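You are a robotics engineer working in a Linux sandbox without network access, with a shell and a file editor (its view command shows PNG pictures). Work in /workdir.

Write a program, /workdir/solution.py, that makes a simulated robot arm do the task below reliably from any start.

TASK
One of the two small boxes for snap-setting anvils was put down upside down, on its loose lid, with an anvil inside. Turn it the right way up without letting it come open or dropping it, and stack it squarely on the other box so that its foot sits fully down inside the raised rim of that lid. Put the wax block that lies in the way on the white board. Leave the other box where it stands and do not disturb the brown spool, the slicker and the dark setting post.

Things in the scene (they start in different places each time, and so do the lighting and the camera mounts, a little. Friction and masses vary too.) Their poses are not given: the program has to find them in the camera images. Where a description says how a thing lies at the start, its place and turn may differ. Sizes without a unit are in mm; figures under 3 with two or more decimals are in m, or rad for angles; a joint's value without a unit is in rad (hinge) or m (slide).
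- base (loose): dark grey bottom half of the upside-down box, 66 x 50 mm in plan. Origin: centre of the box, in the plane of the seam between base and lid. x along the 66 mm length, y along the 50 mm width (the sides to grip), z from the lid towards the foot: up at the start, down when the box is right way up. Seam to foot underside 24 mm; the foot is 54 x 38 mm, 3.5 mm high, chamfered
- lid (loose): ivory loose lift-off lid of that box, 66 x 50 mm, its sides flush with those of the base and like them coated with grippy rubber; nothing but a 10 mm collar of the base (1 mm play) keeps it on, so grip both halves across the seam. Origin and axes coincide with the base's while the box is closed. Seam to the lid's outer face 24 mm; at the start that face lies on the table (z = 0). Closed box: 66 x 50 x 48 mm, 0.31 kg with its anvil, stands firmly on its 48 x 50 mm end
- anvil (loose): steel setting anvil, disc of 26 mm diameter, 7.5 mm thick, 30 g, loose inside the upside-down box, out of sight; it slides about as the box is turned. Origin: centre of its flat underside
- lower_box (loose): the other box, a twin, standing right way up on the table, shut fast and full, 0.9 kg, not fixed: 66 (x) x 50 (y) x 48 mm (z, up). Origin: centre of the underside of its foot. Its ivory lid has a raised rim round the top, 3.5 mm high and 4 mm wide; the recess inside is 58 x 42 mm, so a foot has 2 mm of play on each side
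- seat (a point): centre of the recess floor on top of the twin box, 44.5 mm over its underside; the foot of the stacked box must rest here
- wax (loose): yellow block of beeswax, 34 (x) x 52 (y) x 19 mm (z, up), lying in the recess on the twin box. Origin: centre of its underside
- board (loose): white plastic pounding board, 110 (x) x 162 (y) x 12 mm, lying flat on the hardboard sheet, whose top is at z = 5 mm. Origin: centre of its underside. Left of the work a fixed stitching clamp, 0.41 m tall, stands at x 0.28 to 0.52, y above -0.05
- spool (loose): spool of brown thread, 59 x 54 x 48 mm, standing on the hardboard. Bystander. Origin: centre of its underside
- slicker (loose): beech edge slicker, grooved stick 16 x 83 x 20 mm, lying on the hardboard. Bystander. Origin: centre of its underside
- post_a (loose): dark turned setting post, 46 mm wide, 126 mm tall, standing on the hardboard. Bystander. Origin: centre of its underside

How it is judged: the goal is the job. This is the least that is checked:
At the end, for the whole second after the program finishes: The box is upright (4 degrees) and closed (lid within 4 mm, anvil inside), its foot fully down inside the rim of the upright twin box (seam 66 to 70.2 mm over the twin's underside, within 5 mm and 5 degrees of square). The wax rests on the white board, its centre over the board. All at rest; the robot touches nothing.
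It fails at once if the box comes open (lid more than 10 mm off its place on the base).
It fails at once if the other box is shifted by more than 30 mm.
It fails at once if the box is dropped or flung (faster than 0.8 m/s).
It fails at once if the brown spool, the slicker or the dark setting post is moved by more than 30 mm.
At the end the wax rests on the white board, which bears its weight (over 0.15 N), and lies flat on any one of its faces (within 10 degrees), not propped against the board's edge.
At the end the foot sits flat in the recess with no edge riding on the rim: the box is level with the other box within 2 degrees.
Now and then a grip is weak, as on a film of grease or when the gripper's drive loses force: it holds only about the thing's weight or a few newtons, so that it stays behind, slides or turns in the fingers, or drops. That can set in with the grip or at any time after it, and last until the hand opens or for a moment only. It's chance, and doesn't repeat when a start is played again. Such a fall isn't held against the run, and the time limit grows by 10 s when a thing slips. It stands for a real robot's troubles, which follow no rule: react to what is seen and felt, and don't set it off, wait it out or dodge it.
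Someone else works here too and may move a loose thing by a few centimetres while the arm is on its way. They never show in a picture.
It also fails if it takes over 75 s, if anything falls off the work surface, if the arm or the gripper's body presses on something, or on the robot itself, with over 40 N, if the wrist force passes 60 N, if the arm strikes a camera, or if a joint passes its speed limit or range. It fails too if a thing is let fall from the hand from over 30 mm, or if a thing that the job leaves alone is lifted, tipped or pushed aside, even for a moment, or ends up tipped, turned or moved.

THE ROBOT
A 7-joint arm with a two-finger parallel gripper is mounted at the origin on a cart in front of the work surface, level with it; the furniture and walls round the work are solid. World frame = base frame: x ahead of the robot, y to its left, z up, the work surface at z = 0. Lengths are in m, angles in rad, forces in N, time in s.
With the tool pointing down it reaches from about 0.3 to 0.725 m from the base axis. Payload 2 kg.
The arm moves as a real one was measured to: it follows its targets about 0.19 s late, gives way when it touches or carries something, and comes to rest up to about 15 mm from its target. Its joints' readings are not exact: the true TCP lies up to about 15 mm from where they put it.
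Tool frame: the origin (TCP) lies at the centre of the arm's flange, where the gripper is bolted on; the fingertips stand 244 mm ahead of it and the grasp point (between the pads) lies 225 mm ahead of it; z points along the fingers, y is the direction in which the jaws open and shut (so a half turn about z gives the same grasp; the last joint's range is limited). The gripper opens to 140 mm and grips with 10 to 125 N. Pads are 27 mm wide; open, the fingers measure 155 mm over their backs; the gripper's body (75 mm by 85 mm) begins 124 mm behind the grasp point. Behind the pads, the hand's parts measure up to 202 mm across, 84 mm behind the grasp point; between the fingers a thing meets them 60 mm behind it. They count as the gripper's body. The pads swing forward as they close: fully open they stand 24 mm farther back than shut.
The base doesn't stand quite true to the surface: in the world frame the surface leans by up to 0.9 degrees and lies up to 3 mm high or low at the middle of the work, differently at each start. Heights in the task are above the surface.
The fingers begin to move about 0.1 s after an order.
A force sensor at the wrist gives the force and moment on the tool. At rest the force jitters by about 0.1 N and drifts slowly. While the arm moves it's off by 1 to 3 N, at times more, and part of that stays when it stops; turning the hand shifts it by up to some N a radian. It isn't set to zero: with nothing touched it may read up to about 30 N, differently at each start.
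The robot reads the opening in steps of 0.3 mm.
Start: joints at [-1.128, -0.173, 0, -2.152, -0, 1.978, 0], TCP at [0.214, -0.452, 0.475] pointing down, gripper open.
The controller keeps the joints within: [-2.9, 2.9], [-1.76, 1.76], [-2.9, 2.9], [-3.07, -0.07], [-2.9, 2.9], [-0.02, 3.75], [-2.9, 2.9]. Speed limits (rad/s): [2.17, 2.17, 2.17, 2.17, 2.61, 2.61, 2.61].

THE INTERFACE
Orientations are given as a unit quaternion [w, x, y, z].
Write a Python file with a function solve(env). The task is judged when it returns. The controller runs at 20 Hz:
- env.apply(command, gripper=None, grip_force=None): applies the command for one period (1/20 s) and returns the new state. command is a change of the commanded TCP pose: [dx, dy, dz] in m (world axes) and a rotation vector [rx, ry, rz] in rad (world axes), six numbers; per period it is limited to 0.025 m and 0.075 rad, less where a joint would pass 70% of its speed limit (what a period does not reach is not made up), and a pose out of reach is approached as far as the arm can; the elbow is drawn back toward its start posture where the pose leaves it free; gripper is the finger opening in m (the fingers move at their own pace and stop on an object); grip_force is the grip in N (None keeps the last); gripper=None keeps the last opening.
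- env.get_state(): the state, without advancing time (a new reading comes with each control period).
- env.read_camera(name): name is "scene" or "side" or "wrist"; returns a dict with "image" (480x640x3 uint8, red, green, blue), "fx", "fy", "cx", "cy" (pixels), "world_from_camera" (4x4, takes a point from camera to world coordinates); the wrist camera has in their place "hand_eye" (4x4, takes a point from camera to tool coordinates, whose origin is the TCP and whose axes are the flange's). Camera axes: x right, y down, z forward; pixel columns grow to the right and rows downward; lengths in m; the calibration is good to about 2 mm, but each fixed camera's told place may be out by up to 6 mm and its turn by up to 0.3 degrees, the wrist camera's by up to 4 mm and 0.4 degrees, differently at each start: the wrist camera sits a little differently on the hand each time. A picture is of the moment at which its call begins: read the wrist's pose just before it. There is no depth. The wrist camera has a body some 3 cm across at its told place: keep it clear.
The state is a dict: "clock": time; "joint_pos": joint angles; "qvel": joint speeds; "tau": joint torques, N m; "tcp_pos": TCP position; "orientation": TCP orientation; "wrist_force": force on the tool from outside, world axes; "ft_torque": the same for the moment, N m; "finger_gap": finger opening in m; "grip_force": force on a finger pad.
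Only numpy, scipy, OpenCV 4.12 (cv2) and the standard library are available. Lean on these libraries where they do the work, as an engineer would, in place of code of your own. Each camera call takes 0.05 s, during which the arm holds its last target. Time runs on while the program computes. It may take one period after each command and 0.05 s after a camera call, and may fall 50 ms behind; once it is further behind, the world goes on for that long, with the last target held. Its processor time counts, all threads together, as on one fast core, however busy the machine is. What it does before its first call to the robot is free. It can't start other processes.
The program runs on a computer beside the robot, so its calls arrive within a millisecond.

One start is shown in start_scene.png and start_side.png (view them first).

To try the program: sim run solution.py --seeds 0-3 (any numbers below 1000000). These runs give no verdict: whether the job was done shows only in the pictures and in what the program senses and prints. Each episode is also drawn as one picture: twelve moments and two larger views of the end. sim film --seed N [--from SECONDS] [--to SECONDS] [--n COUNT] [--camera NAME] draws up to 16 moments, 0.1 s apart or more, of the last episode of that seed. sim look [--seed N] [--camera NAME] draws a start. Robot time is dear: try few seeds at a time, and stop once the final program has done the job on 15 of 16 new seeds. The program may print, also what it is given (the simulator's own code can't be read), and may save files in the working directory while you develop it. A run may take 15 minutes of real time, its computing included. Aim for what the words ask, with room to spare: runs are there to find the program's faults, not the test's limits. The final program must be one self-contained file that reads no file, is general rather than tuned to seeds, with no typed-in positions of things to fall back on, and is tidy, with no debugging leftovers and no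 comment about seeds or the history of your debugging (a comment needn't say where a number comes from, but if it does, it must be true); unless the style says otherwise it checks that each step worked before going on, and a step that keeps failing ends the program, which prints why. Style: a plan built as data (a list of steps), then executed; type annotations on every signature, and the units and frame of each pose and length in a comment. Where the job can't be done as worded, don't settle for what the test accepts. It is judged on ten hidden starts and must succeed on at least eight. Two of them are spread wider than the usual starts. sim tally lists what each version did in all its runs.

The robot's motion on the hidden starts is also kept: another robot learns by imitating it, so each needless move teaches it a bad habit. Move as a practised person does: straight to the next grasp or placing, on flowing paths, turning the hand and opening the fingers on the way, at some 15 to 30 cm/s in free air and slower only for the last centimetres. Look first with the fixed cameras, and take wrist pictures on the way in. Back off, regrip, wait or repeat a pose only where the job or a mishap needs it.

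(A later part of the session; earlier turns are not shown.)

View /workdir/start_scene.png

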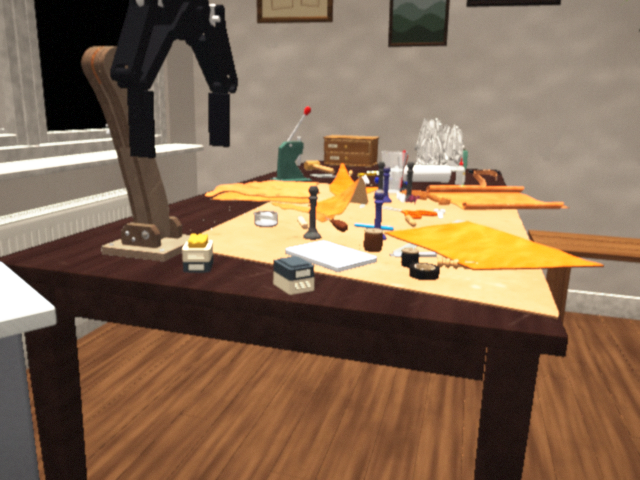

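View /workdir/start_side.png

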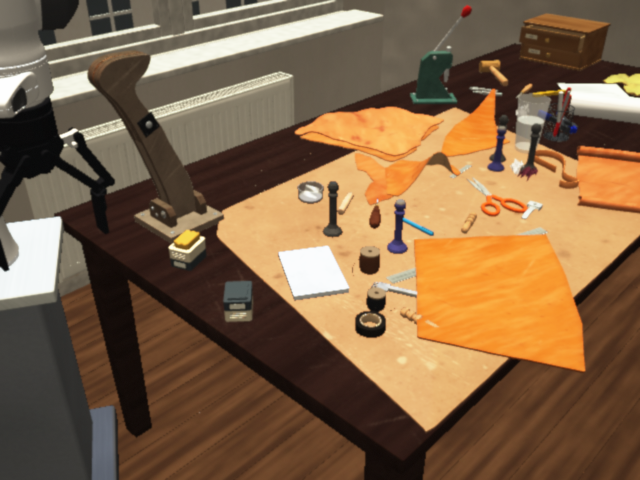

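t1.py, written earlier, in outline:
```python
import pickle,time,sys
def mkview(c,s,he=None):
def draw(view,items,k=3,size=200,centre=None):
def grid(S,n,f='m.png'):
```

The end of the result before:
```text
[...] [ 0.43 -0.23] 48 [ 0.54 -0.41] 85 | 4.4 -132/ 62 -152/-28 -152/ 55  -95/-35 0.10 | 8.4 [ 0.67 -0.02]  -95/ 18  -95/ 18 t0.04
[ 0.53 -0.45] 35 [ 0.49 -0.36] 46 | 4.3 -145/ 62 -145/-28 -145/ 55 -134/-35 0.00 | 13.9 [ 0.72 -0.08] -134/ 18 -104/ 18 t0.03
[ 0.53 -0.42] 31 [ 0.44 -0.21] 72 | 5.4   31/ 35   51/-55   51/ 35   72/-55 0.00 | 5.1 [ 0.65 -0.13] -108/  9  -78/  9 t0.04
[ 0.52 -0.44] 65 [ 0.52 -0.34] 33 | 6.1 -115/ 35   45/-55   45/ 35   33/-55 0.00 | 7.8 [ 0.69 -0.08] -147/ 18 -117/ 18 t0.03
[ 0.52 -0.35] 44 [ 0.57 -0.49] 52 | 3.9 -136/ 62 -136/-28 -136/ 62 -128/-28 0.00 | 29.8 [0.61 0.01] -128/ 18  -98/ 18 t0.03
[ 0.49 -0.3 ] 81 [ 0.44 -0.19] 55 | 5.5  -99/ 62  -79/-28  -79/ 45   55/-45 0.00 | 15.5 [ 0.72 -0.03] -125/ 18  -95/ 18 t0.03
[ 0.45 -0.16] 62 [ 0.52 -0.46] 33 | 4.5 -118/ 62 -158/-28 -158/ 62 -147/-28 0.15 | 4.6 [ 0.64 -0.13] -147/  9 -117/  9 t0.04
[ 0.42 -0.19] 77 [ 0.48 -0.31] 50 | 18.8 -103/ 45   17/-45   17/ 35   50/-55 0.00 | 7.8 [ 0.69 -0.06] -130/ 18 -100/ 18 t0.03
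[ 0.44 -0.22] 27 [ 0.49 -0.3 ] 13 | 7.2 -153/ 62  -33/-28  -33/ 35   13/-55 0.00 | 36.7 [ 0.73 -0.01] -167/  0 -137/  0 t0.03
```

```bash
cd /workdir; cat > t6.py <<'E'
from t1 import *
import itertools
log,pics=pickle.load(open('d/p1.pkl','rb'))
V=[mkview(pics[i],pics[i]['s']) for i in range(len(pics)) if pics[i]['name']!='wrist'][2:4]+[mkview(pics[1],pics[1]['s'])]+[mkview(p,p['s']) for p in pics if p['name']=='wrist' and p['s']['clock'] in(pics[11]['s']['clock'],)]
V=[mkview(p,p['s']) for p in pics if p['name']!='wrist'];W=[p for p in pics if p['name']=='wrist']
V=[V[4],V[1],mkview(W[9],W[9]['s']),V[0]]
B=eval(sys.argv[1])
S=[]
for v in V:
    im=cv2.resize(v.image[...,::-1],None,fx=2,fy=2)
    for P,h in B:
        c=np.array(list(itertools.product((-1,1),repeat=3)));p=v.project(carry(P,c*h))*2
        for i,j in itertools.combinations(range(8),2):
            if (c[i]!=c[j]).sum()==1: cv2.line(im,tuple(p[i].astype(int)),tuple(p[j].astype(int)),(0,255,0),1)
    S.append(im[:640,:640])
grid(S,2)
E
python3 t6.py "[(make_pose([.41,.045,.01],about('z',27*DEG)),np.array([.085,.07,.01])),(make_pose([.385,.03,.21],about('z',27*DEG)@about('y',-15*DEG)),np.array([.055,.03,.22]))]"
```

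View /workdir/m.png

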